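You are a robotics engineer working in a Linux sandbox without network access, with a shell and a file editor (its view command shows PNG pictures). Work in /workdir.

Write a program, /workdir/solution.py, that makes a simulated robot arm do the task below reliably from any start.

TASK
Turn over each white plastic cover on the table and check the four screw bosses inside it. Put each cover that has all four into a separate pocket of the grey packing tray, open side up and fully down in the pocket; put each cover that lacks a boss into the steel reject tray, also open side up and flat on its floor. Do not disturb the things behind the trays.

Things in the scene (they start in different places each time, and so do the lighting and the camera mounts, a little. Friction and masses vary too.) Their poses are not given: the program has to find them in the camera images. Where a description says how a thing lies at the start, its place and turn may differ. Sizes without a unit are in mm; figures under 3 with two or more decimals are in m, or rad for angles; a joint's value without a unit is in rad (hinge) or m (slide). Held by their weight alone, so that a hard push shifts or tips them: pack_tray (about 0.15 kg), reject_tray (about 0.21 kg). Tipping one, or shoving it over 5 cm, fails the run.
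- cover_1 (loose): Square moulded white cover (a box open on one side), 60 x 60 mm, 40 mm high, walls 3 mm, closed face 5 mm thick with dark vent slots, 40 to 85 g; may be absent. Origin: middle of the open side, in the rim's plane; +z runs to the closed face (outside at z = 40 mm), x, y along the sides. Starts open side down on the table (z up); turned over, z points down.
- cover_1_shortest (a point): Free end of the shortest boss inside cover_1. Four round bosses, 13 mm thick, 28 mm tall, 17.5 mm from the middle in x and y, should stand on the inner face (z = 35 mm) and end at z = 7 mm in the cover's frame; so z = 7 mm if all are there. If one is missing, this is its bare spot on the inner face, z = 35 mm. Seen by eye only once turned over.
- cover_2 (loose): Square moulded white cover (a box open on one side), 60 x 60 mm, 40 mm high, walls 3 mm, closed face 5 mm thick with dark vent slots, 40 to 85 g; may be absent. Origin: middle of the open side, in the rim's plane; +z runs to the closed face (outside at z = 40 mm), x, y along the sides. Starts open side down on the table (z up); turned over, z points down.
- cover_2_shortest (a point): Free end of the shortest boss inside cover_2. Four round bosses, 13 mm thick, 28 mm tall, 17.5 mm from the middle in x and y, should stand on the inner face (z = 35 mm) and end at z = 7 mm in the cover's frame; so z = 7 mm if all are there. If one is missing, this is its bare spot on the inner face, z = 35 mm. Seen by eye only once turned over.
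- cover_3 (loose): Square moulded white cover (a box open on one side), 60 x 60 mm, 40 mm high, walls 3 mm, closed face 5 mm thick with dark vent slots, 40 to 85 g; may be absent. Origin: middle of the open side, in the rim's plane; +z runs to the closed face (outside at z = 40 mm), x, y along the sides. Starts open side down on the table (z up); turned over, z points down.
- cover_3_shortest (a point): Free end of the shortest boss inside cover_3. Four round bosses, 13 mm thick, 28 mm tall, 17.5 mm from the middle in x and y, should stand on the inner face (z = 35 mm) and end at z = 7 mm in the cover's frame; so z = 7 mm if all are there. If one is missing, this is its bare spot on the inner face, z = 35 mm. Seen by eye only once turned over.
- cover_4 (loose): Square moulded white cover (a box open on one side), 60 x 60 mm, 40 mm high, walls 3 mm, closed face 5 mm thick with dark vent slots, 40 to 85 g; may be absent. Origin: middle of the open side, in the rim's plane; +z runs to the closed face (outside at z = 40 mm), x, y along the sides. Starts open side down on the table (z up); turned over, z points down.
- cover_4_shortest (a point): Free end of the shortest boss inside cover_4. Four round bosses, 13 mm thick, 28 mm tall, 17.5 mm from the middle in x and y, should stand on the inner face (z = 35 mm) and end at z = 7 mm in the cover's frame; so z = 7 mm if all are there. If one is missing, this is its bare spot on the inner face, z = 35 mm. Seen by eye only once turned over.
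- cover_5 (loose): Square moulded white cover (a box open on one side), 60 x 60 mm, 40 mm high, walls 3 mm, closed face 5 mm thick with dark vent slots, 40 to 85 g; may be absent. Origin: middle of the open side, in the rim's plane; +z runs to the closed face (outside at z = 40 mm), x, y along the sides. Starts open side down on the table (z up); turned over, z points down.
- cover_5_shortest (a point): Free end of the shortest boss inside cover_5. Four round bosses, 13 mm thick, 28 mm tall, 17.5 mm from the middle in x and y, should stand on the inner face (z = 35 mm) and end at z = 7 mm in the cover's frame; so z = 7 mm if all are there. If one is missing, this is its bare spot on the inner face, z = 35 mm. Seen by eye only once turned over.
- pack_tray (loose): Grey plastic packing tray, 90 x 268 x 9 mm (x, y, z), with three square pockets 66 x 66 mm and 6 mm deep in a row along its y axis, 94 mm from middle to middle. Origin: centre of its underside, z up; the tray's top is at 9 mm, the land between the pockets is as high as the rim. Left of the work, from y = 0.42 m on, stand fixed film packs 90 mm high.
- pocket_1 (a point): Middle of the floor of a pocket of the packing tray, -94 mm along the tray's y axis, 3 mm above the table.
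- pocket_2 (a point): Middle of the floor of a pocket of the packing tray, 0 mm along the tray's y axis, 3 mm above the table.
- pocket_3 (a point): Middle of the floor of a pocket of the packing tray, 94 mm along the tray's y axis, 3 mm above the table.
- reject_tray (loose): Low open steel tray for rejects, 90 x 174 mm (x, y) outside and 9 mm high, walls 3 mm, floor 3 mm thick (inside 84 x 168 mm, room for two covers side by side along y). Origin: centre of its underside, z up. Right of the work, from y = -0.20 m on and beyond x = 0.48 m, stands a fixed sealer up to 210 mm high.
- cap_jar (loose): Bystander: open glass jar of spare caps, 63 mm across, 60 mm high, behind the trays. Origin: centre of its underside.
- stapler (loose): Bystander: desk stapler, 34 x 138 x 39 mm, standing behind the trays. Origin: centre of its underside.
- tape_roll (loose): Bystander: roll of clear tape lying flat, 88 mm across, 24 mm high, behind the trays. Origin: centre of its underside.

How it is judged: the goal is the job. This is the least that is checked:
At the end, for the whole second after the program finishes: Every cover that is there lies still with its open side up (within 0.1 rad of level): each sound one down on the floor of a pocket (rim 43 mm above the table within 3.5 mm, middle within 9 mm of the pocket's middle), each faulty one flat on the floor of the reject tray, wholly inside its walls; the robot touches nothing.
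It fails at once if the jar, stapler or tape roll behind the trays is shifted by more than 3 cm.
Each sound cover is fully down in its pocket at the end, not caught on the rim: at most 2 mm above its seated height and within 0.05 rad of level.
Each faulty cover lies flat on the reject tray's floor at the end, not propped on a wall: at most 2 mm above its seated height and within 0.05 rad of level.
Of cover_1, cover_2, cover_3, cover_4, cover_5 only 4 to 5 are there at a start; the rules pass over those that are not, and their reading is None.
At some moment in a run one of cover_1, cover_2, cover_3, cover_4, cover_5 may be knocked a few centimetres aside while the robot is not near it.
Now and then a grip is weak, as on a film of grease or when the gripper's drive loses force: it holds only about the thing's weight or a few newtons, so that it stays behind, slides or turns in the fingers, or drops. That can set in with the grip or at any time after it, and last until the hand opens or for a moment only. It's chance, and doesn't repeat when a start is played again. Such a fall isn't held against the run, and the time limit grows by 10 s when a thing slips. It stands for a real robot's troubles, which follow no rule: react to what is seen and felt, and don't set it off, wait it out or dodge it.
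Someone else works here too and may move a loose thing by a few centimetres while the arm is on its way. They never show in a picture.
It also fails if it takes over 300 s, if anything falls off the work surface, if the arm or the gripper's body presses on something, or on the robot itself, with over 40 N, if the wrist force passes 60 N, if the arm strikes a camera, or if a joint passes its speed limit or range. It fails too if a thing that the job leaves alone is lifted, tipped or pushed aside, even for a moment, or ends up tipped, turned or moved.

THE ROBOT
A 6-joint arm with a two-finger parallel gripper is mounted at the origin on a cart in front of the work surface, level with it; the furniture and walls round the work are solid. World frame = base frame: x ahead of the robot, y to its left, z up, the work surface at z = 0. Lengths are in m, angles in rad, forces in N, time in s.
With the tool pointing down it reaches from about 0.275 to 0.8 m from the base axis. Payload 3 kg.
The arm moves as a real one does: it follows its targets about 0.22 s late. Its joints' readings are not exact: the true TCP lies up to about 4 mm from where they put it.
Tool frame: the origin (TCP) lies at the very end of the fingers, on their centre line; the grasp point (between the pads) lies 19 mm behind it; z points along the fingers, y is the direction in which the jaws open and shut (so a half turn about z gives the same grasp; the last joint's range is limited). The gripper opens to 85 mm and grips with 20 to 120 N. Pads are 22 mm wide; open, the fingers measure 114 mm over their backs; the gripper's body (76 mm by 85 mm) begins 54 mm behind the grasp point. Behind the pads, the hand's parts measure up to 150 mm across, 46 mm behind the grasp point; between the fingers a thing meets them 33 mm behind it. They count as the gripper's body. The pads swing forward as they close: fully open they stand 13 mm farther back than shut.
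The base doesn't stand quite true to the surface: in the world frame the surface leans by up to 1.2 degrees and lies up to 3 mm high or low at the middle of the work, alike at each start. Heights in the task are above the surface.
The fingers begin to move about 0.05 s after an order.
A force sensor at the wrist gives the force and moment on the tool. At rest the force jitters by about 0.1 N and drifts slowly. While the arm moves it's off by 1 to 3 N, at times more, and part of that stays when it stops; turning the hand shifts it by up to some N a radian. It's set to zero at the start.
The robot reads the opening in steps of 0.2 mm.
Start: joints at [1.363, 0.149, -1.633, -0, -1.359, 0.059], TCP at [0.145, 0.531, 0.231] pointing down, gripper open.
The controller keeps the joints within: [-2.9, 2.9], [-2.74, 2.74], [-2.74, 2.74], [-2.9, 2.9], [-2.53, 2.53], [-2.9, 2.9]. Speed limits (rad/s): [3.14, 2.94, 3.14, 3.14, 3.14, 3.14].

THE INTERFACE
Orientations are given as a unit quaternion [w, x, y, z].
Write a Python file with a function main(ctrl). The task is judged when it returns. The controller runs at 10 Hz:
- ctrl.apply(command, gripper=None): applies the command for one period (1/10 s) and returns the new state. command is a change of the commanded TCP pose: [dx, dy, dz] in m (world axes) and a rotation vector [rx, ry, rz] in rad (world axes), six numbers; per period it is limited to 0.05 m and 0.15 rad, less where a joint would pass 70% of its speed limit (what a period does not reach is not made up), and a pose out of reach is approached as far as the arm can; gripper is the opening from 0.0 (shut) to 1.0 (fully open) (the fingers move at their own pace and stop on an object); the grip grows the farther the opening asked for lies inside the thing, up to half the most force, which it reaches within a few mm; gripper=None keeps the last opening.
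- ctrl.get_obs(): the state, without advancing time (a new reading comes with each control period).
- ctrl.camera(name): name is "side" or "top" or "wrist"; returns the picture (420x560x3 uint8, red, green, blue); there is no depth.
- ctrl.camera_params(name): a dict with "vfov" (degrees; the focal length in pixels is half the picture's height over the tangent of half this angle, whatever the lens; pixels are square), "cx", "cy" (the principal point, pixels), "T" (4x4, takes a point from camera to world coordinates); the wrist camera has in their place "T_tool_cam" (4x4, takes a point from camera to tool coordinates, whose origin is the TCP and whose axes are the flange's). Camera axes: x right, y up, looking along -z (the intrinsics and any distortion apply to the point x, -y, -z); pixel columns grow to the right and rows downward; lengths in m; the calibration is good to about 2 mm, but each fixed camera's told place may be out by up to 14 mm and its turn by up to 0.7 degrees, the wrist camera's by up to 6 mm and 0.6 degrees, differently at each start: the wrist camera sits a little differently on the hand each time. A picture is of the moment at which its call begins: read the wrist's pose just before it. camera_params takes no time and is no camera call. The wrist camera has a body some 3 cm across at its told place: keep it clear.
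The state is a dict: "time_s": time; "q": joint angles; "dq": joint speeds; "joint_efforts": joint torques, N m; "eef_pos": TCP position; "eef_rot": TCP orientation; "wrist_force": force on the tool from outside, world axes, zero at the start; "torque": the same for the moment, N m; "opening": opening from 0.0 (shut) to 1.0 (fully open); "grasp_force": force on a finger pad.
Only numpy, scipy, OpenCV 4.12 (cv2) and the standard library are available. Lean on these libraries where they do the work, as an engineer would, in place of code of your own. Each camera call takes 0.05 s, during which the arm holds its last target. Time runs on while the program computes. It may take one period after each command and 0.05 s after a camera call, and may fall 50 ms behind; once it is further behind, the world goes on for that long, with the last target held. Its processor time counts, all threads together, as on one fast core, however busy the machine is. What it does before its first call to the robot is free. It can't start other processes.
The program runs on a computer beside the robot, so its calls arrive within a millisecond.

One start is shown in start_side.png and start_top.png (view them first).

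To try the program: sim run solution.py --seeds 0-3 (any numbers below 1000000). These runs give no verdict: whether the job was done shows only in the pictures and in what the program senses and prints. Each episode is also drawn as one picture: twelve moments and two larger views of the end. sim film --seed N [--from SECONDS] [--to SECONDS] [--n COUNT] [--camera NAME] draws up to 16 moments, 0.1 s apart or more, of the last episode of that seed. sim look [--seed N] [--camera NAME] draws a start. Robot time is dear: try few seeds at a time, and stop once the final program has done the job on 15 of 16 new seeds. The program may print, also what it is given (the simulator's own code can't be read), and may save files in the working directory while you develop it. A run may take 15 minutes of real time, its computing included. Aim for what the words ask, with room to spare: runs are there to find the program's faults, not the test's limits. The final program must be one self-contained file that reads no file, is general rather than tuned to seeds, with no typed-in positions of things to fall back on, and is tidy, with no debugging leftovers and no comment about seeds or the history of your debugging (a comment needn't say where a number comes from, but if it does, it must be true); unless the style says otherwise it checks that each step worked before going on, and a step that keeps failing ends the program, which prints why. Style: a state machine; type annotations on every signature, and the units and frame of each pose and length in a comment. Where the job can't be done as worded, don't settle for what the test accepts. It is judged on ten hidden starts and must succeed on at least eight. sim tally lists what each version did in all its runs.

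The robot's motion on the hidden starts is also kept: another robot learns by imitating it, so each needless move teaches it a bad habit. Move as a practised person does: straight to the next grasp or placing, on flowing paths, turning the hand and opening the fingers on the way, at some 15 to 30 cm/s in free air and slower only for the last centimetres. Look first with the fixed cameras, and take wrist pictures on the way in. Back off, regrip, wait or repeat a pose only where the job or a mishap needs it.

View /workdir/start_side.png

View /workdir/start_top.png

```bash
cd /workdir; ls -la; sim --help; sim run --help; sim film --help; sim look --help; nproc; python3 -V
```

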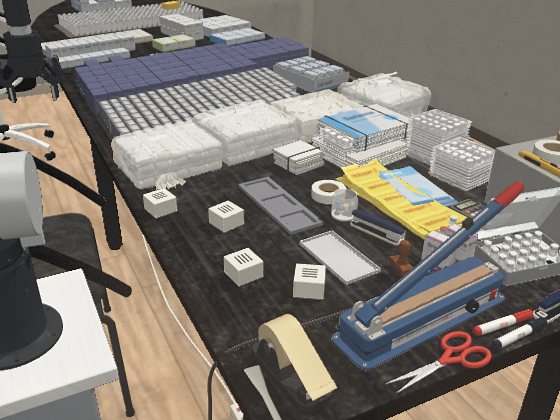

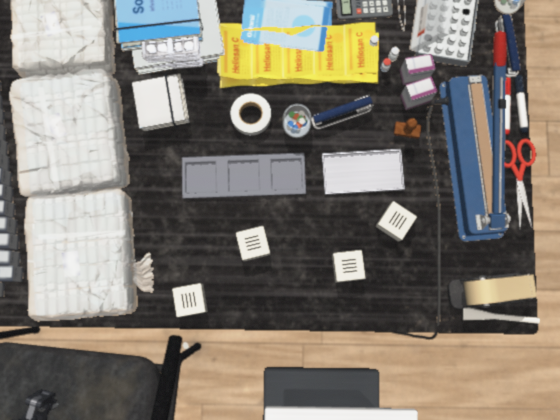

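```text
total 732
drwxr-xr-x  3 agent agent   4096 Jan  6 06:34 .
drwxr-xr-x 23 root  root    4096 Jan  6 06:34 ..
drwxr-xr-x  2 agent agent   4096 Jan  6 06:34 pics
-rw-r--r--  1 agent agent 428839 Jan  1  1970 start_side.png
-rw-r--r--  1 agent agent 306172 Jan  1  1970 start_top.png
usage: sim [-h] {run,look,film,tally} ...

positional arguments:
  {run,look,film,tally}

options:
  -h, --help            show this help message and exit
usage: sim run [-h] [--seeds SEEDS] [--film] program

positional arguments:
  program

options:
  -h, --help     show this help message and exit
  --seeds SEEDS
  --film
usage: sim film [-h] [--seed SEED] [--from START] [--to STOP] [--n N]
                [--camera CAMERA]

options:
  -h, --help       show this help message and exit
  --seed SEED
  --from START
  --to STOP
  --n N
  --camera CAMERA
usage: sim look [-h] [--seed SEED] [--camera CAMERA]

options:
  -h, --help       show this help message and exit
  --seed SEED
  --camera CAMERA
4
Python 3.13.15
```

```bash
cd /workdir; mkdir -p dev; cat > probe.py <<'E'
import numpy as np, cv2, pickle, time, os
def main(ctrl):
    np.set_printoptions(precision=4,suppress=True)
    o=ctrl.get_obs(); print(o)
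    d={}
    for n in ["side","top","wrist"]:
        print(n,ctrl.camera_params(n)); d[n]=(ctrl.camera(n),ctrl.camera_params(n))
    k=len([f for f in os.listdir('/workdir/dev') if f.startswith('start')])
    pickle.dump((o,d),open(f'/workdir/dev/start{os.getpid()}_{int(time.time()*1000)%100000}.pkl','wb'))
E
time sim run probe.py --seeds 0-0; ls dev pics; sim tally; python3 -c "import cv2,scipy,numpy;print(cv2.__version__,scipy.__version__);import matplotlib"
```

```bash
cd /workdir; for s in 1 2 3 4 5 6; do sim look --seed $s --camera top; done; sim look --seed 1 --camera wrist; sim look --seed 1
```

```text
seed 0: ran (1.45 s)
  peaks (forces smoothed over 0.04 s; joint_speed as a share of its limit): {'wrist_N': 0.02, 'joint_speed': 0.0}
  printed:
    {'time_s': 0.0, 'q': array([ 1.3629,  0.1496, -1.6335,  0.0001, -1.3595,  0.0589]), 'dq': array([ 0.0011, -0.0006, -0.0023, -0.001 , -0.0017,  0.    ]), 'joint_efforts': array([  0.0258, -25.0551,  25.4488,  -0.7143,   0.0162,   0.012 ]), 'eef_pos': array([0.1449, 0.5303, 0.2308]), 'eef_rot': array([ 0.0003,  0.7949,  0.6068, -0.0004]), 'wrist_force': array([0., 0., 0.]), 'torque': array([-0.0001, -0.0009,  0.0005]), 'grasp_force': 0.0, 'opening': 0.9997189695550351}
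    side {'vfov': 39.618319831672956, 'cx': 270.61097480386763, 'cy': 209.67902026404462, 'T': array([[ 0.8842,  0.2535, -0.3923,  0.0451],
           [-0.4665,  0.4387, -0.7681, -0.889 ],
           [-0.0227,  0.8621,  0.5062,  0.714 ],
           [ 0.    ,  0.    ,  0.    ,  1.    ]])}
    top {'vfov': 36.79730919034063, 'cx': 286.01856508361516, 'cy': 209.151949191269, 'T': array([[-0.0031,  0.9886, -0.1506,  0.3856],
           [-0.9999, -0.0013,  0.0117,  0.1579],
           [ 0.0113,  0.1506,  0.9885,  1.3563],
           [ 0.    ,  0.    ,  0.    ,  1.    ]])}
    wrist {'vfov': 67.64134731606639, 'cx': 280.3585531283564, 'cy': 216.31139232460444, 'T_tool_cam': array([[-0.0013,  0.9565,  0.2918,  0.0742],
           [ 1.    ,  0.0012,  0.0003, -0.01  ],
           [-0.0001,  0.2918, -0.9565, -0.1423],
           [ 0.    ,  0.    ,  0.    ,  1.    ]])}
1 run
dev:
start866_79443.pkl

pics:
version 1, probe.py: 1 runs, on seeds 0; peak wrist force 0 N, highest fall 0 mm, largest shift of a thing to be left alone 0 mm
The program as it stands hasn't run.
4.12.0 1.16.1

real	0m11.326s
user	0m0.052s
sys	0m0.009s
Traceback (most recent call last):
  File "<string>", line 1, in <module>
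    import cv2,scipy,numpy;print(cv2.__version__,scipy.__version__);import matplotlib
                                                                    ^^^^^^^^^^^^^^^^^
ModuleNotFoundError: No module named 'matplotlib'
```

```text
picture: /workdir/pics/look_1.png
picture: /workdir/pics/look_2.png
picture: /workdir/pics/look_3.png
picture: /workdir/pics/look_4.png
picture: /workdir/pics/look_5.png
picture: /workdir/pics/look_6.png
picture: /workdir/pics/look_7.png
picture: /workdir/pics/look_8.png
```

```bash
cd /workdir; python3 -c "
import cv2,numpy as np
im=[cv2.imread(f'pics/look_{i}.png') for i in range(1,9)]
print([i.shape for i in im])
cv2.imwrite('dev/m.png',np.vstack([np.hstack(im[0:3]),np.hstack(im[3:6])]))
"
```

View /workdir/dev/m.png

View /workdir/pics/look_7.png

View /workdir/pics/look_8.png

```text
[(420, 560, 3), (420, 560, 3), (420, 560, 3), (420, 560, 3), (420, 560, 3), (420, 560, 3), (420, 560, 3), (420, 560, 3)]
```

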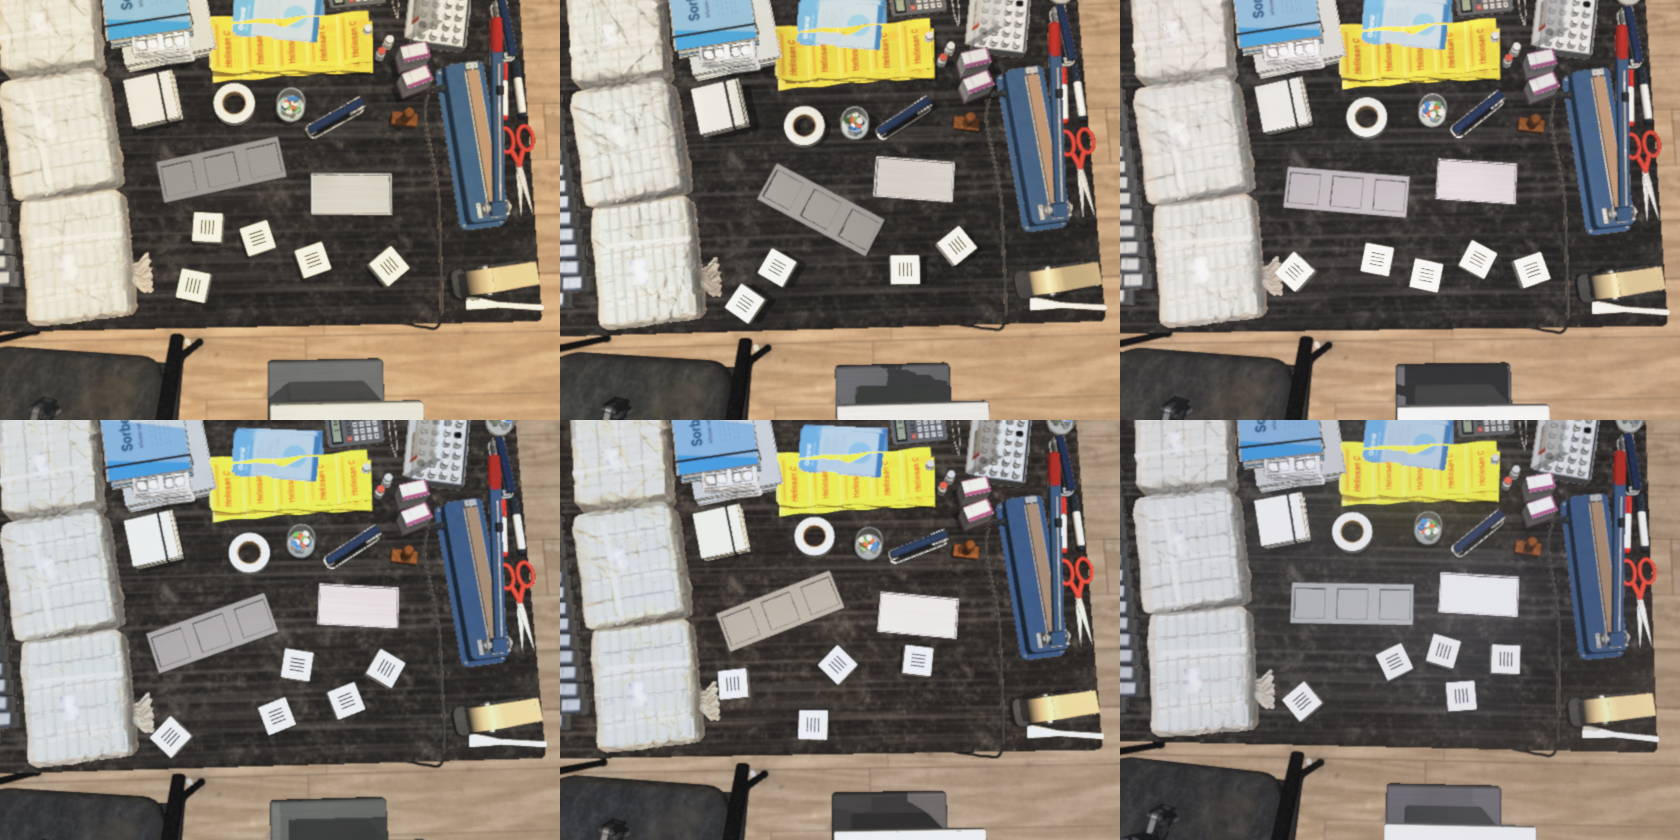

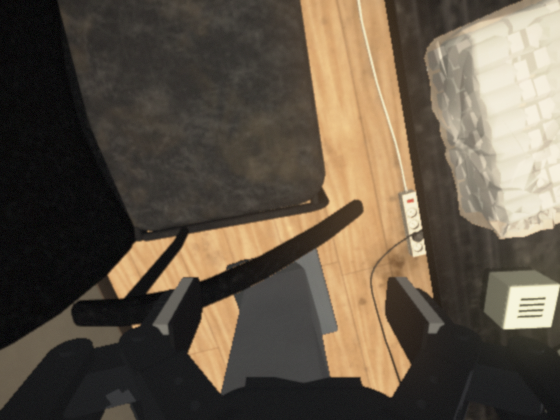

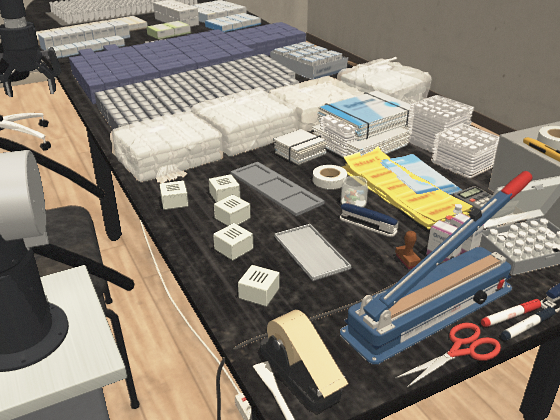

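```bash
cd /workdir; cat > probe.py <<'E'
import numpy as np, cv2, pickle, time, os
from scipy.spatial.transform import Rotation as R, Slerp
def rot(o): w,x,y,z=o['eef_rot']; return R.from_quat([x,y,z,w])
def hand(az,tilt):
    return R.from_euler('z',az,degrees=True)*R.from_euler('y',tilt,degrees=True)*R.from_euler('x',180,degrees=True)
def main(ctrl):
    log=[];ims=[]
    o=ctrl.get_obs(); p=o['eef_pos'].copy(); r=rot(o)
    par={n:ctrl.camera_params(n) for n in ['top','side','wrist']}
    def snap(n):
        o=ctrl.get_obs(); ims.append((n,o,ctrl.camera(n)))
    for n in par: snap(n)
    def go(p1,r1,T,g=None,every=0):
        nonlocal p,r
        p0=p.copy(); s=Slerp([0,1],R.concatenate([r,r1])); N=int(T*10)
        for i in range(1,N+6):
            u=min(i/N,1); u=u*u*(3-2*u)
            pn=p0+(np.array(p1)-p0)*u; rn=s(u)
            o=ctrl.apply(np.r_[pn-p,(rn*r.inv()).as_rotvec()],g); p,r=pn,rn
            log.append((o,p.copy(),r.as_matrix(),g))
            if every and i%every==0: snap('wrist')
        snap('wrist')
    go([.42,.2,.2],hand(0,0),2.5,every=5)
    go([.55,.2,.13],hand(0,0),1.2)
    go([.55,.0,.13],hand(-30,0),1.2)
    go([.45,.1,.14],hand(-90,0),1.5)
    go([.45,.1,.14],hand(-90,45),1.5)
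    go([.45,.1,.14],hand(-90,-45),2,0.7)
    go([.58,.2,.14],hand(-90,-35),1.5,0.0)
    go([.5,.15,.16],hand(0,30),2,1.0)
    go([.58,.15,.16],hand(0,-35),2)
    go([.45,.15,.16],hand(70,20),2)
    snap('top');snap('side')
    pickle.dump((log,ims,par),open('/workdir/dev/p1.pkl','wb'))
E
sim run probe.py --seeds 1
```

```text
seed 1: ran (24.75 s)
  peaks (forces smoothed over 0.04 s; joint_speed as a share of its limit): {'wrist_N': 0.72, 'joint_speed': 0.5}
seed 1 drawn, picture: /workdir/pics/film_2_1.png
1 run
```

View /workdir/pics/film_2_1.png

```bash
cd /workdir; cat > dev/kin.py <<'E'
import pickle,numpy as np,cv2
from scipy.spatial.transform import Rotation as R
from scipy.optimize import least_squares
np.set_printoptions(precision=4,suppress=True,linewidth=170)
log,ims,par=pickle.load(open('dev/p1.pkl','rb'))
w=[i[2][:,:,::-1] for i in ims if i[0]=='wrist']
print(len(w))
cv2.imwrite('dev/m.png',np.vstack([np.hstack(w[i:i+3]) for i in (4,7,10,13)]))
Q=np.array([l[0]['q'] for l in log]);P=np.array([l[0]['eef_pos'] for l in log]);RR=R.from_quat(np.array([l[0]['eef_rot'] for l in log])[:,[1,2,3,0]]).as_matrix()
ax=np.array([[0,0,1],[0,1,0],[0,-1,0],[0,0,1],[0,-1,0],[0,0,1.]])
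import itertools
def fk(q,ax,L):
    M=np.tile(np.eye(3),(len(q),1,1));p=np.zeros((len(q),3))
    for j in range(6):
        p=p+M@L[j]; M=M@R.from_rotvec(q[:,j:j+1]*ax[j]).as_matrix()
    return p+M@L[6],M
for s4,s6 in itertools.product([1,-1],[1,-1]):
    a=ax.copy();a[3]*=s4;a[5]*=s6
    _,M=fk(Q,a,np.zeros((7,3))); D=R.from_matrix(M.transpose(0,2,1)@RR); print(s4,s6,D.mean().as_rotvec(),(D*D.mean().inv()).magnitude().max())
    if (D*D.mean().inv()).magnitude().max()<.02:
        def mk(x): return np.array([[0,0,0],[x[0],0,x[1]],[x[2],0,x[3]],[x[4],x[5],x[6]],[x[7],0,0],[x[8],x[9],0],[x[10],x[11],x[12]]])
        r=least_squares(lambda x:(fk(Q,a,mk(x))[0]-P).ravel(),np.zeros(13));print(mk(r.x),np.abs(r.fun).max())
for l in log[::4]: print(round(l[0]['time_s'],2),l[0]['q'],(l[1]-l[0]['eef_pos'])*1000,l[0]['wrist_force'].round(1),round(l[0]['opening'],3))
E
python3 dev/kin.py
```

View /workdir/dev/m.png

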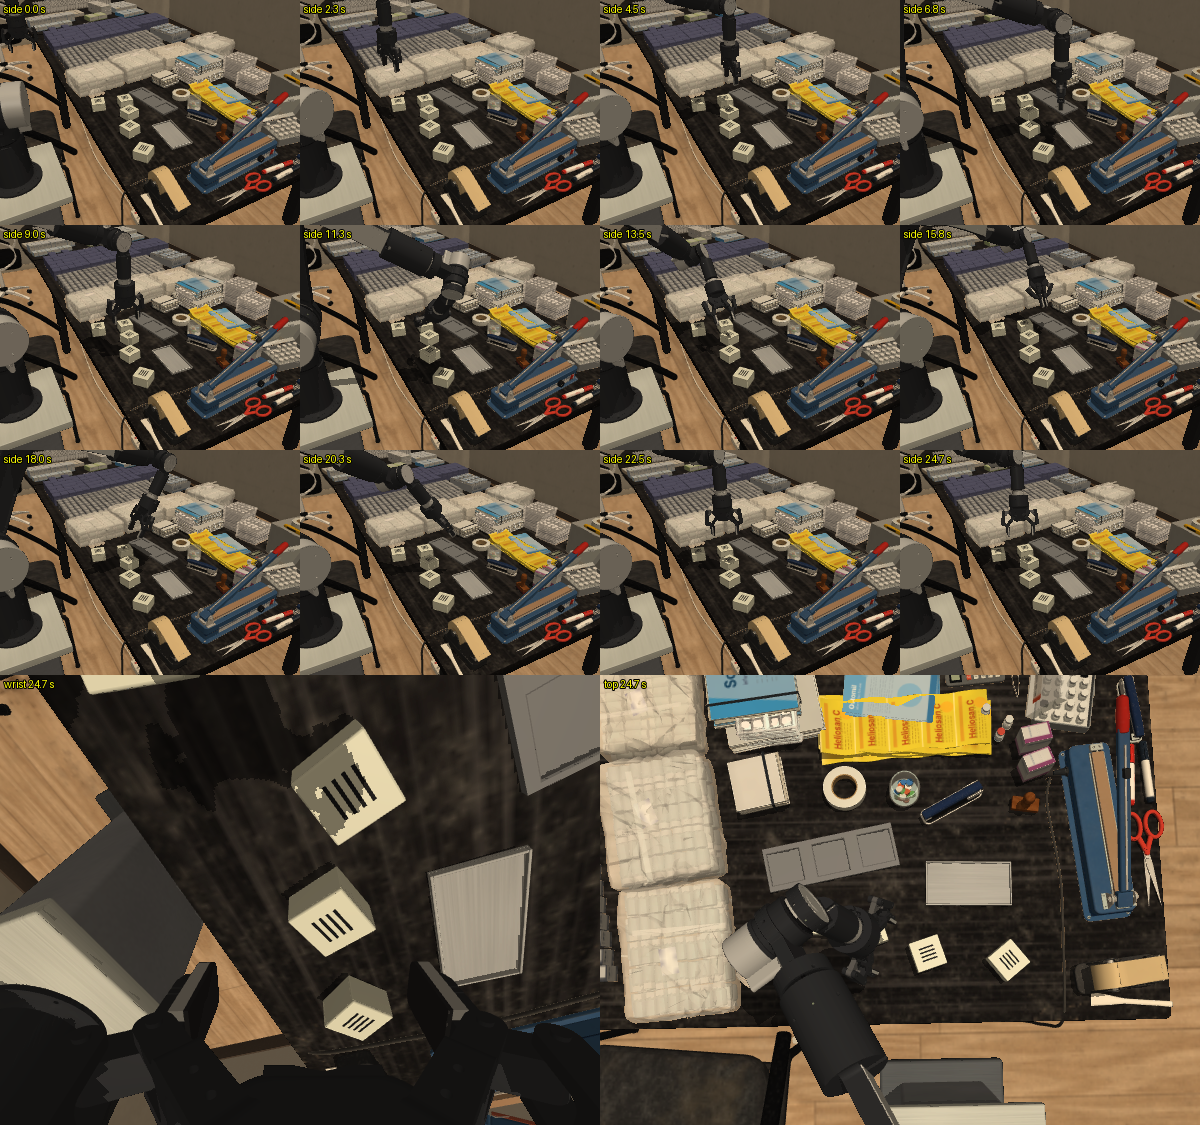

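```text
17
1 1 [ 0.     -0.      3.1416] 8.106911115688187e-16
[[ 0.      0.      0.    ]
 [-0.      0.      0.283 ]
 [ 0.      0.      0.3768]
 [ 0.      0.0181  0.5043]
 [-0.      0.      0.    ]
 [ 0.     -0.0504  0.    ]
 [ 0.      0.      0.3186]] 3.608224830031759e-16
1 -1 [-0.      0.     -2.2019] 3.08645381433332
-1 1 [-0.0613  0.184   3.0878] 1.5538814607168154
-1 -1 [ 0.     -0.1668 -2.4292] 3.125882962610512
0.25 [ 1.3629  0.1496 -1.6335  0.0001 -1.3595  0.0589] [ 1.282  -1.536  -0.1584] [-0.   0.  -0.2] 1.0
0.65 [ 1.3378  0.1247 -1.6626  0.0001 -1.356   0.0885] [ 17.6592 -20.8861  -2.4245] [-0.2  0.5 -1. ] 1.0
1.1 [ 1.233   0.0414 -1.7606  0.0001 -1.34    0.1804] [ 27.8972 -34.325   -3.7266] [-1.7  0.4 -0.2] 1.0
1.55 [ 1.06   -0.0492 -1.864   0.0001 -1.3262  0.292 ] [ 32.2282 -39.8202  -4.4669] [-0.7  1.1  0.2] 1.0
2.0 [ 0.842  -0.0979 -1.9248  0.0001 -1.3133  0.3892] [ 28.7489 -35.4462  -4.2551] [-0.5  0.6 -0.7] 1.0
2.45 [ 0.6405 -0.0975 -1.9326  0.0001 -1.299   0.4644] [ 19.0084 -21.8386  -5.5904] [-0.5 -1.1  0.5] 1.0
2.85 [ 0.537  -0.0646 -1.9149  0.     -1.2902  0.5052] [ 7.5491 -7.9229 -1.357 ] [ 0.1 -0.2  0.1] 1.0
3.3 [ 0.5155 -0.0549 -1.9073  0.0001 -1.2883  0.5147] [ 0.3092 -0.6102 -0.52  ] [-0.7  0.1  0. ] 1.0
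3.8 [ 0.5101 -0.0417 -1.899   0.0001 -1.2824  0.5121] [15.5088 -0.5991 -9.3686] [-0.4  0.1  0.2] 1.0
4.2 [ 0.4679  0.0855 -1.8186  0.0001 -1.2359  0.4692] [ 32.0341  -0.8198 -18.5149] [-1.  -0.4  0.2] 1.0
4.6 [ 0.4207  0.2536 -1.6959  0.0001 -1.1917  0.4227] [ 20.1076  -0.4804 -11.3486] [ 0.5 -0.3  0.8] 1.0
5.0 [ 0.4053  0.315  -1.6459  0.0001 -1.1801  0.4059] [ 1.1594 -0.2615 -0.923 ] [-0.8 -0.3  0.2] 1.0
5.45 [ 0.4022  0.3172 -1.6435 -0.0013 -1.1792  0.4049] [ -0.7096 -13.4886  -0.7991] [-0.6  0.4 -0.1] 1.0
5.85 [ 0.3183  0.2826 -1.6886 -0.0013 -1.1706  0.4567] [ -1.0868 -47.1233   0.1948] [-0.7  0.5 -0.3] 1.0
6.25 [ 0.1584  0.241  -1.7376 -0.0013 -1.1622  0.5372] [ -1.4023 -40.1074  -0.4113] [-0.6  1.3  1.1] 1.0
6.65 [ 0.0656  0.2318 -1.7485 -0.0013 -1.1606  0.5797] [-0.4168 -3.3303 -0.484 ] [-0.7 -0.2  0. ] 1.0
7.1 [ 0.0602  0.2307 -1.7494 -0.0013 -1.1605  0.5843] [-1.3695  0.9045 -0.4638] [-0.6  0.5  0. ] 1.0
7.5 [ 0.0725  0.2029 -1.7805 -0.0013 -1.1579  0.7263] [-14.9182  19.5875   1.2142] [-0.4 -0.5  1. ] 1.0
7.9 [ 0.1431  0.1207 -1.866  -0.0013 -1.155   1.1438] [-20.9633  24.9412   1.6649] [-1.1  0.4  0.4] 1.0
8.3 [ 0.2308  0.035  -1.9487 -0.0013 -1.155   1.6109] [-16.051   18.1216   0.8045] [-1.7  2.1  1. ] 1.0
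8.7 [ 0.2784 -0.0049 -1.9848 -0.0013 -1.155   1.8417] [-4.1764  4.2507 -0.7156] [-0.6  0.6 -0.4] 1.0
9.15 [ 0.2893 -0.0068 -1.987  -0.0013 -1.1608  1.8608] [-0.4852  0.0488 -0.5517] [-0.4  0.6  0.1] 1.0
9.55 [ 0.2373 -0.0186 -1.9926  0.0916 -1.1579  1.7628] [ 2.9803 -2.4995 -0.1997] [-0.3  1.4  0.4] 1.0
9.95 [ 0.0536 -0.0195 -1.9974  0.3747 -1.1711  1.466 ] [ 0.7184 -2.777  -3.2449] [-0.7  0.6 -0.2] 1.0
10.35 [-0.1384  0.0612 -1.994   0.6554 -1.2692  1.1668] [ 5.0581 -3.0632  0.4248] [-0.2  0.   0.5] 1.0
10.75 [-0.2235  0.1296 -1.9772  0.7734 -1.3374  1.0386] [ 1.9314 -1.7337 -0.5393] [-0.5  0.5 -0.2] 1.0
11.2 [-0.2321  0.1394 -1.9717  0.7826 -1.3438  1.0282] [ 0.0466 -0.379  -0.6286] [-0.5  0.6  0.1] 0.935
11.6 [-0.1806  0.0969 -1.9727  0.7029 -1.295   1.121 ] [-2.9688  2.0151 -1.2592] [-1.4  0.5  0.1] 0.701
12.0 [ 0.0407 -0.0023 -1.9879  0.3775 -1.1789  1.4719] [-0.5987  1.8838 -0.0415] [ 0.5 -0.5 -0.4] 0.701
12.4 [ 0.3464  0.0188 -1.9754 -0.0949 -1.1928  1.9622] [1.6462 2.1796 0.0967] [-0.3  0.2  1.1] 0.701
12.8 [ 0.5664  0.1912 -1.9061 -0.4319 -1.3647  2.3014] [ 0.2729  1.5703 -0.2261] [-0.4  0.7 -0. ] 0.701
13.2 [ 0.6563  0.3284 -1.852  -0.5715 -1.4952  2.4338] [-0.3847  0.7455 -0.4822] [-0.8  1.   0.2] 0.701
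13.6 [ 0.6687  0.3482 -1.8444 -0.5886 -1.5143  2.4493] [-0.172  -0.2062 -0.7524] [-0.5  0.9 -0.2] 0.701
14.05 [ 0.6692  0.3652 -1.817  -0.5891 -1.5152  2.4428] [14.0157 10.4373 -1.7208] [-0.8 -0.1  0.3] 0.106
14.45 [ 0.6576  0.4454 -1.6818 -0.5603 -1.5156  2.4002] [25.3211 16.5041 -1.3957] [-1.8  2.2 -0.8] 0.0
14.85 [ 0.6399  0.555  -1.4954 -0.5206 -1.5271  2.3457] [21.4736 13.2581 -1.4311] [-0.5  1.1  1. ] 0.0
15.25 [ 0.6276  0.6302 -1.3681 -0.4915 -1.5403  2.3104] [ 4.0794  0.5008 -0.554 ] [-0.6  1.1 -0.6] 0.0
15.65 [ 0.6222  0.6382 -1.353  -0.4863 -1.5425  2.3052] [ 0.1246 -0.1348 -0.6599] [-0.8  0.8 -0.4] 0.0
16.1 [ 0.6138  0.6218 -1.3691 -0.4667 -1.5248  2.2363] [-5.9175 -4.0352  3.2009] [-1.2  0.5 -0.8] 0.592
16.5 [ 0.5574  0.5098 -1.4582 -0.3474 -1.4434  1.8672] [-11.0675  -7.1342   4.0544] [-1.1  0.5 -0.5] 1.0
16.9 [ 0.4432  0.4341 -1.4917 -0.132  -1.4365  1.263 ] [-13.6069  -8.2447   5.4577] [0.5 0.3 0.1] 1.0
17.3 [ 0.3319  0.4629 -1.4314  0.0499 -1.5781  0.683 ] [-9.7146 -5.9795  1.382 ] [ 0.1 -0.3 -0.3] 1.0
17.7 [ 0.2794  0.5356 -1.3567  0.1251 -1.7179  0.3345] [-3.2742 -2.0347  0.1743] [ 0.2  1.1 -0.5] 1.0
18.1 [ 0.2717  0.5549 -1.3382  0.1361 -1.7511  0.2641] [-0.1572 -0.3625 -0.6386] [-0.1  0.2  0.1] 1.0
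18.55 [ 0.2715  0.5542 -1.3391  0.1364 -1.7448  0.2616] [ 3.3298 -0.7871  0.2986] [-0.5  0.2  0.7] 1.0
18.95 [ 0.2797  0.4438 -1.4501  0.1007 -1.5816  0.2709] [8.7896 2.5216 1.0673] [-0.1  0.1 -0.2] 1.0
19.35 [ 0.3161  0.2539 -1.6609  0.0185 -1.2742  0.3201] [11.1301  3.1842  1.4252] [-0.8  0.1 -0.4] 1.0
19.75 [ 0.3668  0.0709 -1.9071 -0.131  -0.9093  0.4479] [9.0361 4.8255 1.1527] [-1.  -1.   0.2] 1.0
20.15 [ 0.4056 -0.0314 -2.0993 -0.3651 -0.6171  0.6698] [3.3136 5.8336 0.2933] [-1.3  0.3  0.2] 1.0
20.55 [ 0.4185 -0.0551 -2.1618 -0.4889 -0.5229  0.7869] [-0.6903  2.432  -0.4527] [-0.6 -0.1 -0.1] 1.0
21.0 [ 0.4234 -0.0572 -2.1658 -0.4969 -0.5176  0.7852] [-3.8243 -0.2172 -0.7418] [-0.5  0.2 -0.1] 1.0
21.4 [ 0.4229 -0.0577 -2.1246 -0.3467 -0.6137  0.5084] [-11.7426  -3.1229   1.4934] [-1.3 -0.8 -0. ] 1.0
21.8 [ 0.4162 -0.0202 -2.0095 -0.1864 -0.8613  0.0707] [-18.959   -2.6257  -2.0086] [0.1 0.6 0.8] 1.0
22.2 [ 0.4403  0.0737 -1.8829 -0.1566 -1.1415 -0.2838] [-18.8938   0.8921  -1.3295] [ 0.3 -0.1  0.4] 1.0
22.6 [ 0.4991  0.1648 -1.801  -0.189  -1.3455 -0.5214] [-10.1542  -0.5369  -0.4998] [0.5 0.8 0.7] 1.0
23.0 [ 0.5322  0.2102 -1.7693 -0.2168 -1.4288 -0.6189] [-0.6352 -0.4483 -0.5432] [0.2 0.4 0.4] 1.0
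```

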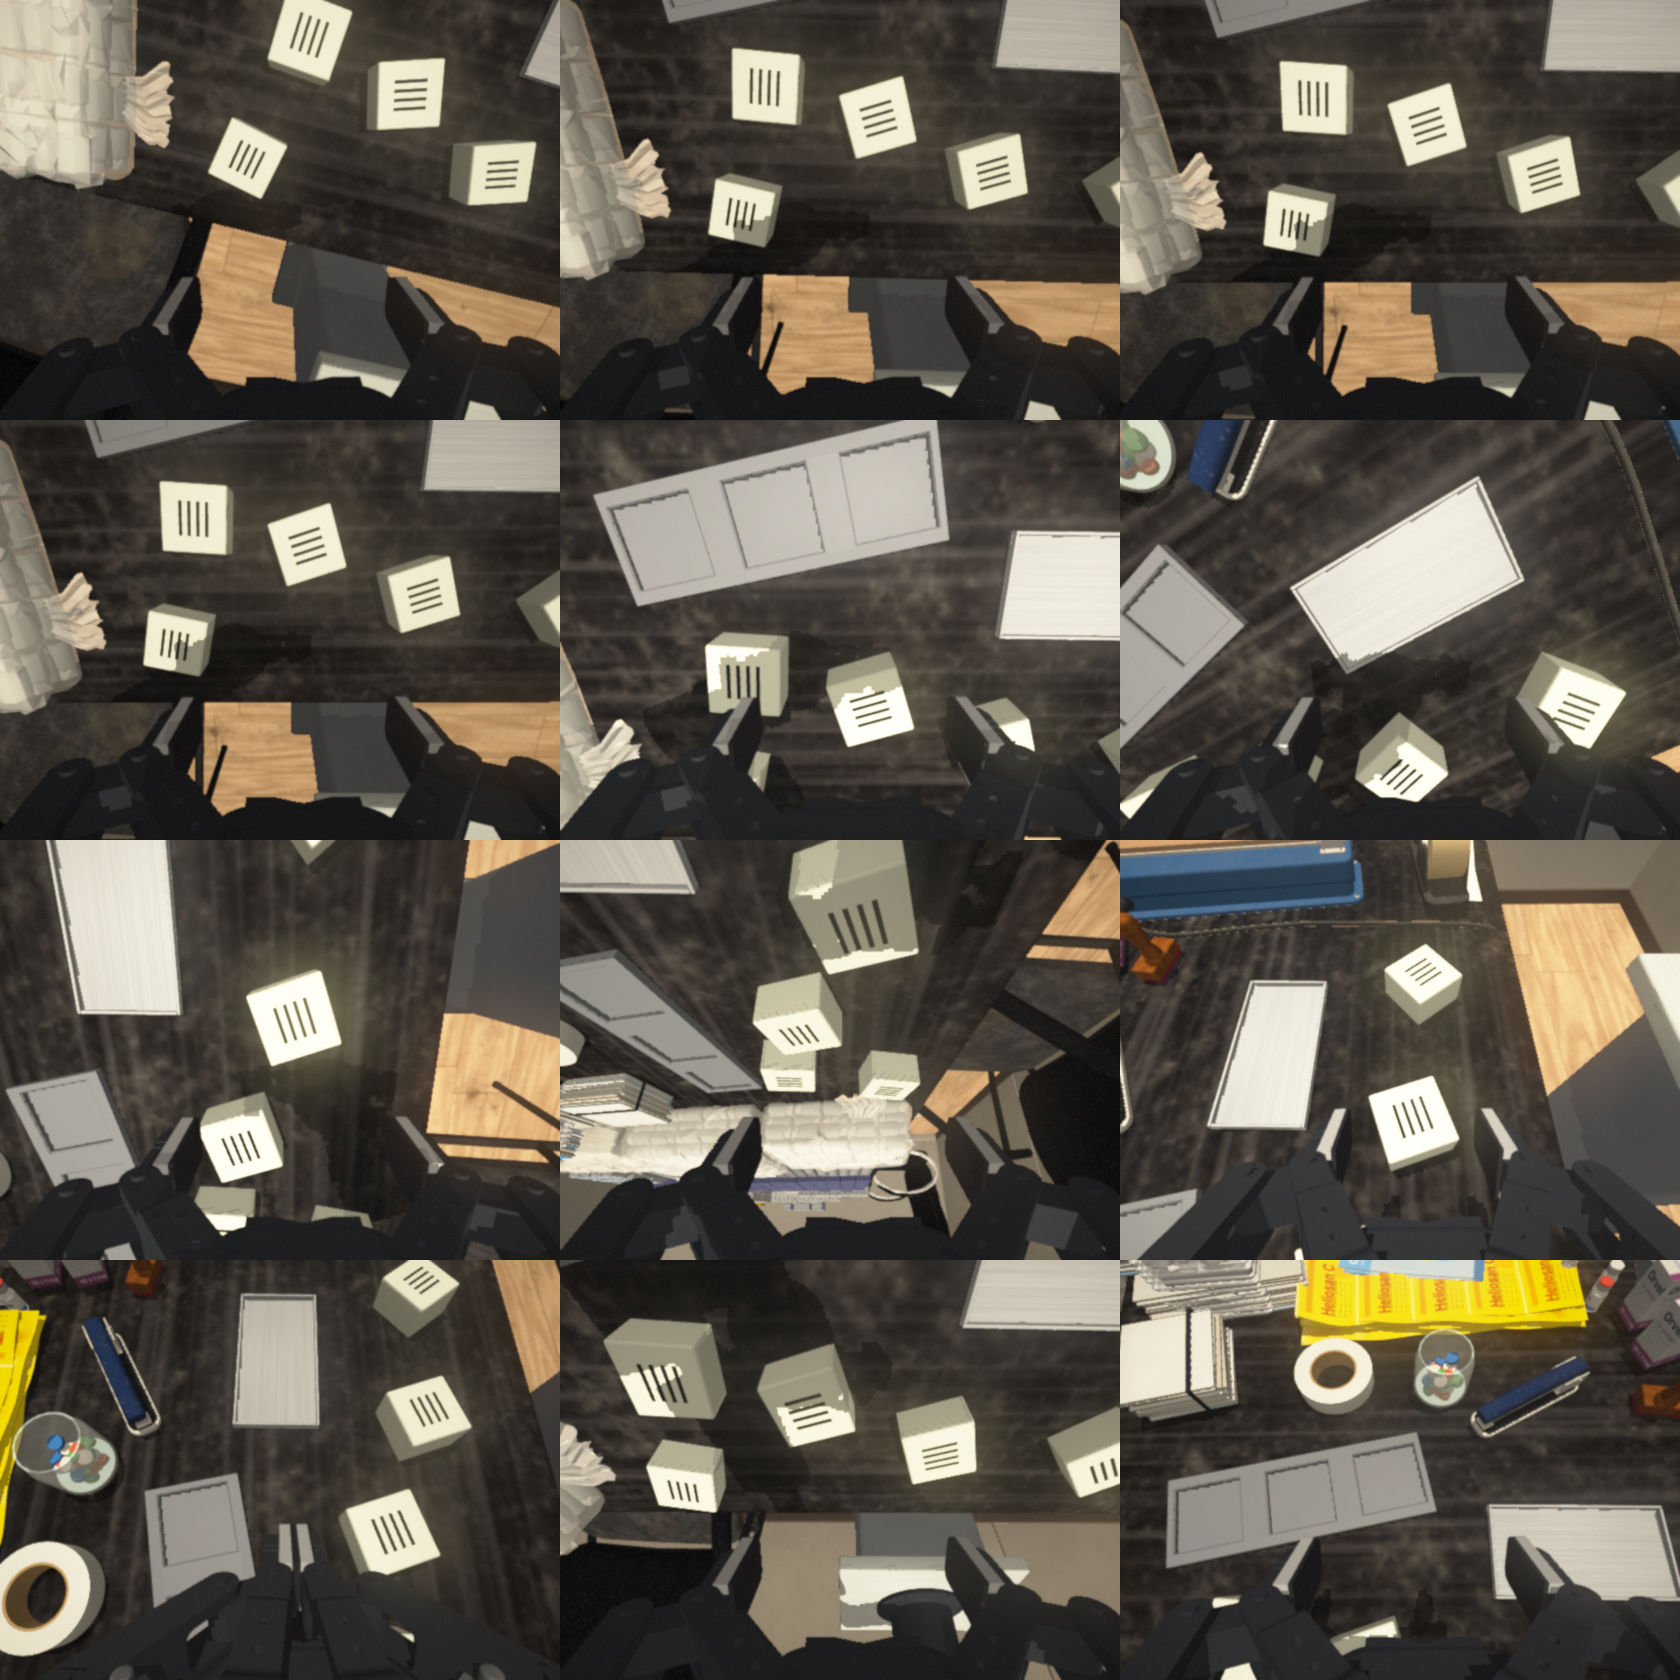

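```bash
cd /workdir; cat > dev/vis0.py <<'E'
import pickle,numpy as np,cv2,itertools
from scipy.spatial.transform import Rotation as R
from scipy.optimize import least_squares
np.set_printoptions(precision=4,suppress=True,linewidth=170)
def T(p,M=np.eye(3)):
    t=np.eye(4);t[:3,:3]=M;t[:3,3]=p;return t
def tcp(o): return T(o['eef_pos'],R.from_quat(o['eef_rot'][[1,2,3,0]]).as_matrix())
def d6(x): return T(x[:3],R.from_rotvec(x[3:6]).as_matrix())
def proj(par,Tc,P,k=0):
    c=(P-Tc[:3,3])@Tc[:3,:3];f=210/np.tan(np.radians(par['vfov'])/2)
    u=np.stack([c[:,0]/-c[:,2],c[:,1]/c[:,2]],1);u=u*(1+k*(u**2).sum(1,keepdims=True))
    return u*f+[par['cx'],par['cy']]
def back(par,Tc,uv,z):
    f=210/np.tan(np.radians(par['vfov'])/2);d=np.c_[(uv[:,0]-par['cx'])/f,-(uv[:,1]-par['cy'])/f,-np.ones(len(uv))]@Tc[:3,:3].T
    return Tc[:3,3]+d*((z-Tc[2,3])/d[:,2])[:,None]
def sil(half,cam,n=8):
    P=[];D=[]
    for a in range(3):
        b,c=(a+1)%3,(a+2)%3
        for sb,sc in itertools.product([1,-1],[1,-1]):
            if (sb*cam[b]>half[b])!=(sc*cam[c]>half[c]):
                for t in np.linspace(-.8,.8,n if half[a]>.01 else 0):
                    p=np.zeros(3);p[a]=t*half[a];p[b]=sb*half[b];p[c]=sc*half[c];P.append(p);D.append(np.eye(3)[a])
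    return np.array(P),np.array(D)
def meas(g,par,Tc,To,half,r):
    cam=(np.linalg.inv(To)@Tc)[:3,3];P,D=sil(half,cam)
    W=P@To[:3,:3].T+To[:3,3]
    if (((W-Tc[:3,3])@Tc[:3,2])>-.03).any(): return P[:0],np.zeros((0,2)),np.zeros((0,2))
    u=proj(par,Tc,W);t=proj(par,Tc,W+1e-3*D@To[:3,:3].T)-u;n=np.c_[t[:,1],-t[:,0]];n/=np.linalg.norm(n,axis=1)[:,None]
    n*=np.sign(((u-proj(par,Tc,To[None,:3,3]))*n).sum(1))[:,None]
    s=np.arange(-r-3,r+3.1,.5);xy=(u[:,None]+s[None,:,None]*n[:,None]).astype('f4')
    pr=cv2.remap(g,xy[...,0],xy[...,1],cv2.INTER_LINEAR,borderValue=np.nan)
    gr=pr[:,4:-8]-pr[:,8:-4];out=pr[:,12:];ss=s[6:-6]
    pk=(gr[:,1:-1]>=gr[:,:-2])&(gr[:,1:-1]>gr[:,2:])
    sc=np.nan_to_num(np.where(pk,gr[:,1:-1]/(out[:,1:-1]+10)**2,0));i=sc.argmax(1)+1;k=np.arange(len(u))
    a,b,c=gr[k,i-1],gr[k,i],gr[k,i+1];off=ss[i]+.25*(a-c)/(a-2*b+c-1e-6)
    ok=(b>20)&(out[k,i]<90)&np.isfinite(pr).all(1)
    if 'T_tool_cam' in par: ok&=u[:,1]<270
    return P[ok],(u+off[:,None]*n)[ok],n[ok]
E
cat > dev/ba.py <<'E'
import sys;sys.path.insert(0,'dev')
from vis0 import *
log,ims,par=pickle.load(open(sys.argv[1],'rb'))
top=ims[0][2];g=top.min(2);m=cv2.morphologyEx((g>110).astype('u1'),cv2.MORPH_CLOSE,np.ones((3,3)))
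obj=[]
for c in cv2.findContours(m,cv2.RETR_EXTERNAL,cv2.CHAIN_APPROX_NONE)[0]:
    for half in ([.03,.03,.02],[.045,.134,.0045],[.045,.087,.0045]):
        w=back(par['top'],par['top']['T'],c[:,0].astype(float),2*half[2]);(x,y),(a,b),an=cv2.minAreaRect((w[:,:2]*1000).astype('f4'))
        if a>b:a,b,an=b,a,an+90
        if abs(a-2000*half[0])<10 and abs(b-2000*half[1])<10 and 300<x<700: obj.append((np.array(half),[x/1e3,y/1e3,np.radians(an)]));print(obj[-1],a,b)
N=len(obj)
x=np.r_[np.zeros(6+3+6+4+6),np.ravel([o[1] for o in obj])]
ax=np.array([[0,0,1],[0,1,0],[0,-1,0],[0,0,1],[0,-1,0],[0,0,1.]]);L=np.array([[0,0,0],[0,0,.283],[0,0,.3768],[0,.0181,.5043],[0,0,0],[0,-.0504,0],[0,0,.3186]])
def fk(q):
    M=np.eye(3);p=np.zeros(3)
    for j in range(6): p=p+M@L[j];M=M@R.from_rotvec(q[j]*ax[j]).as_matrix()
    return T(p+M@L[6],M@np.diag([-1,-1,1]))
def cam(x,n,o):
    if n=='wrist':
        d=fk(o['q']+x[9:15]+x[17]*o['dq'])@np.linalg.inv(fk(o['q']));return d@tcp(o)@T(x[:3])@par[n]['T_tool_cam']@d6(np.r_[0,0,0,x[3:6]])
    return par[n]['T']@d6(x[19:25])
def ob(x,i):
    a=x[25+3*i:28+3*i];return T([.5,.12,x[6]],R.from_rotvec([x[7],x[8],0]).as_matrix())@T([a[0]-.5,a[1]-.12,obj[i][0][2]],R.from_euler('z',a[2]).as_matrix())
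V=[(n,o,cv2.cvtColor(im,cv2.COLOR_RGB2GRAY).astype('f4')) for n,o,im in ims[:-2] if n!='side']
sig=np.r_[[.004]*3,[.007]*3,.004,.02,.02,[float(sys.argv[2])]*6,.1,1,.05,1,[.01]*3,[.01]*3]
for r in (25,15,8,4,3,3):
    M=[[meas(g,par[n],cam(x,n,o),ob(x,i),obj[i][0],r if n=='wrist' else min(r,5)) for i in range(N)] for n,o,g in V]
    def res(x,sep=False):
        out=[];O=[ob(x,i) for i in range(N)]
        for (n,o,g),mm in zip(V,M):
            C=cam(x,n,o);e=[((proj(par[n],C,P@O[i][:3,:3].T+O[i][:3,3],x[15]*(n=='wrist'))+x[18]*np.ones(2)-u)*nn).sum(1)+x[16] for i,(P,u,nn) in enumerate(mm)]
            out.append(np.concatenate(e))
        return out if sep else np.r_[np.concatenate(out),x[:25]/sig]
    x=least_squares(res,x,loss='cauchy',f_scale=r/6,x_scale='jac',max_nfev=12).x
print('cam',x[:6],'plane',x[6:9],'dq',x[9:15],'k,bias,lat,pp',x[15:19],'top',x[19:25]);print(x[25:].reshape(-1,3))
print([(len(e),round(float(np.median(abs(e))),2)) for e in res(x,True) if len(e)])
C=T(x[:3])@par['wrist']['T_tool_cam']@d6(np.r_[0,0,0,x[3:6]])
tiles=[]
for k in (2,12):
  im=cv2.resize(ims[k][2][260:350,130:470,::-1],None,fx=5,fy=5,interpolation=cv2.INTER_CUBIC)
  for s in(1,-1):
    u=proj(par['wrist'],C,np.array([[.011,s*y,z] for y,z in((.0425,-.013),(.050,-.013),(.050,-.0505),(.0425,-.0505))]))
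    cv2.polylines(im,[((u-[130,260]+.5)*5-.5).round().astype('i4')],True,(0,0,255))
  tiles.append(im)
cv2.imwrite('dev/m.png',np.vstack(tiles))
E
python3 dev/ba.py dev/p1.pkl 1e-5; python3 dev/ba.py dev/p1.pkl .003
```

View /workdir/dev/m.png

```text
(array([0.03, 0.03, 0.02]), [0.3890422058105469, 0.32914974975585937, np.float64(2.926845862772109)]) 60.90388488769531 62.67926025390625
(array([0.03, 0.03, 0.02]), [0.421517333984375, -0.07440596771240235, np.float64(0.6706844968131027)]) 61.33296203613281 61.921775817871094
(array([0.03, 0.03, 0.02]), [0.43718182373046877, 0.083044921875, np.float64(0.3174788956577631)]) 61.220062255859375 61.34635925292969
(array([0.03, 0.03, 0.02]), [0.48428854370117186, 0.19639984130859375, np.float64(1.8754253703244865)]) 60.30865478515625 60.564292907714844
(array([0.03, 0.03, 0.02]), [0.5087315979003906, 0.2997208862304688, np.float64(3.0733325058996996)]) 61.37710952758789 62.0716438293457
(array([0.045 , 0.087 , 0.0045]), [0.5780858764648438, -0.005117355346679687, np.float64(3.123771844839419)]) 88.92448425292969 172.82138061523438
(array([0.045 , 0.134 , 0.0045]), [0.6363421020507812, 0.2734024658203125, np.float64(0.1970554283410444)]) 89.5399398803711 266.7028503417969
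cam [ 0.0014  0.0032 -0.      0.005  -0.0027 -0.001 ] plane [ 0.001  -0.0116 -0.0005] dq [-0. -0.  0.  0.  0.  0.] k,bias,lat,pp [ 0.0036 -0.4317  0.0006 -0.1703] top [-0.0023 -0.0144 -0.0055  0.017  -0.0126  0.0092]
[[ 0.396   0.3142  2.9319]
 [ 0.4312 -0.0913  0.6769]
 [ 0.4458  0.0668  0.3221]
 [ 0.4925  0.1808  1.882 ]
 [ 0.5163  0.2852  3.0796]
 [ 0.5882 -0.0201  3.1265]
 [ 0.6445  0.2592  0.2049]]
[(304, 0.25), (2, 0.15), (19, 0.28), (51, 0.47), (139, 0.27), (192, 0.19), (220, 0.16), (215, 0.16), (213, 0.14), (103, 0.15), (61, 0.28), (78, 0.29), (178, 0.5), (89, 0.48), (154, 0.41), (229, 0.21), (36, 0.15), (133, 0.2)]
(array([0.03, 0.03, 0.02]), [0.3890422058105469, 0.32914974975585937, np.float64(2.926845862772109)]) 60.90388488769531 62.67926025390625
(array([0.03, 0.03, 0.02]), [0.421517333984375, -0.07440596771240235, np.float64(0.6706844968131027)]) 61.33296203613281 61.921775817871094
(array([0.03, 0.03, 0.02]), [0.43718182373046877, 0.083044921875, np.float64(0.3174788956577631)]) 61.220062255859375 61.34635925292969
(array([0.03, 0.03, 0.02]), [0.48428854370117186, 0.19639984130859375, np.float64(1.8754253703244865)]) 60.30865478515625 60.564292907714844
(array([0.03, 0.03, 0.02]), [0.5087315979003906, 0.2997208862304688, np.float64(3.0733325058996996)]) 61.37710952758789 62.0716438293457
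(array([0.045 , 0.087 , 0.0045]), [0.5780858764648438, -0.005117355346679687, np.float64(3.123771844839419)]) 88.92448425292969 172.82138061523438
(array([0.045 , 0.134 , 0.0045]), [0.6363421020507812, 0.2734024658203125, np.float64(0.1970554283410444)]) 89.5399398803711 266.7028503417969
cam [ 0.0011  0.0034  0.0004  0.0061 -0.0036 -0.001 ] plane [ 0.0009 -0.0098 -0.0032] dq [-0.0003 -0.0004  0.0014  0.0022  0.0003  0.0001] k,bias,lat,pp [ 0.0006 -0.3658  0.0006  0.0142] top [-0.0016 -0.0141 -0.0029  0.0171 -0.0117  0.0075]
[[ 0.3966  0.3155  2.9284]
 [ 0.4314 -0.0909  0.678 ]
 [ 0.4464  0.0678  0.3215]
 [ 0.4932  0.1819  1.8815]
 [ 0.5172  0.2863  3.078 ]
 [ 0.5889 -0.0194  3.1253]
 [ 0.6458  0.26    0.2042]]
[(304, 0.24), (2, 0.14), (19, 0.14), (51, 0.13), (139, 0.26), (192, 0.18), (222, 0.14), (216, 0.14), (214, 0.13), (102, 0.17), (60, 0.2), (76, 0.32), (179, 0.18), (89, 0.15), (154, 0.2), (228, 0.19), (36, 0.22), (133, 0.16)]
```

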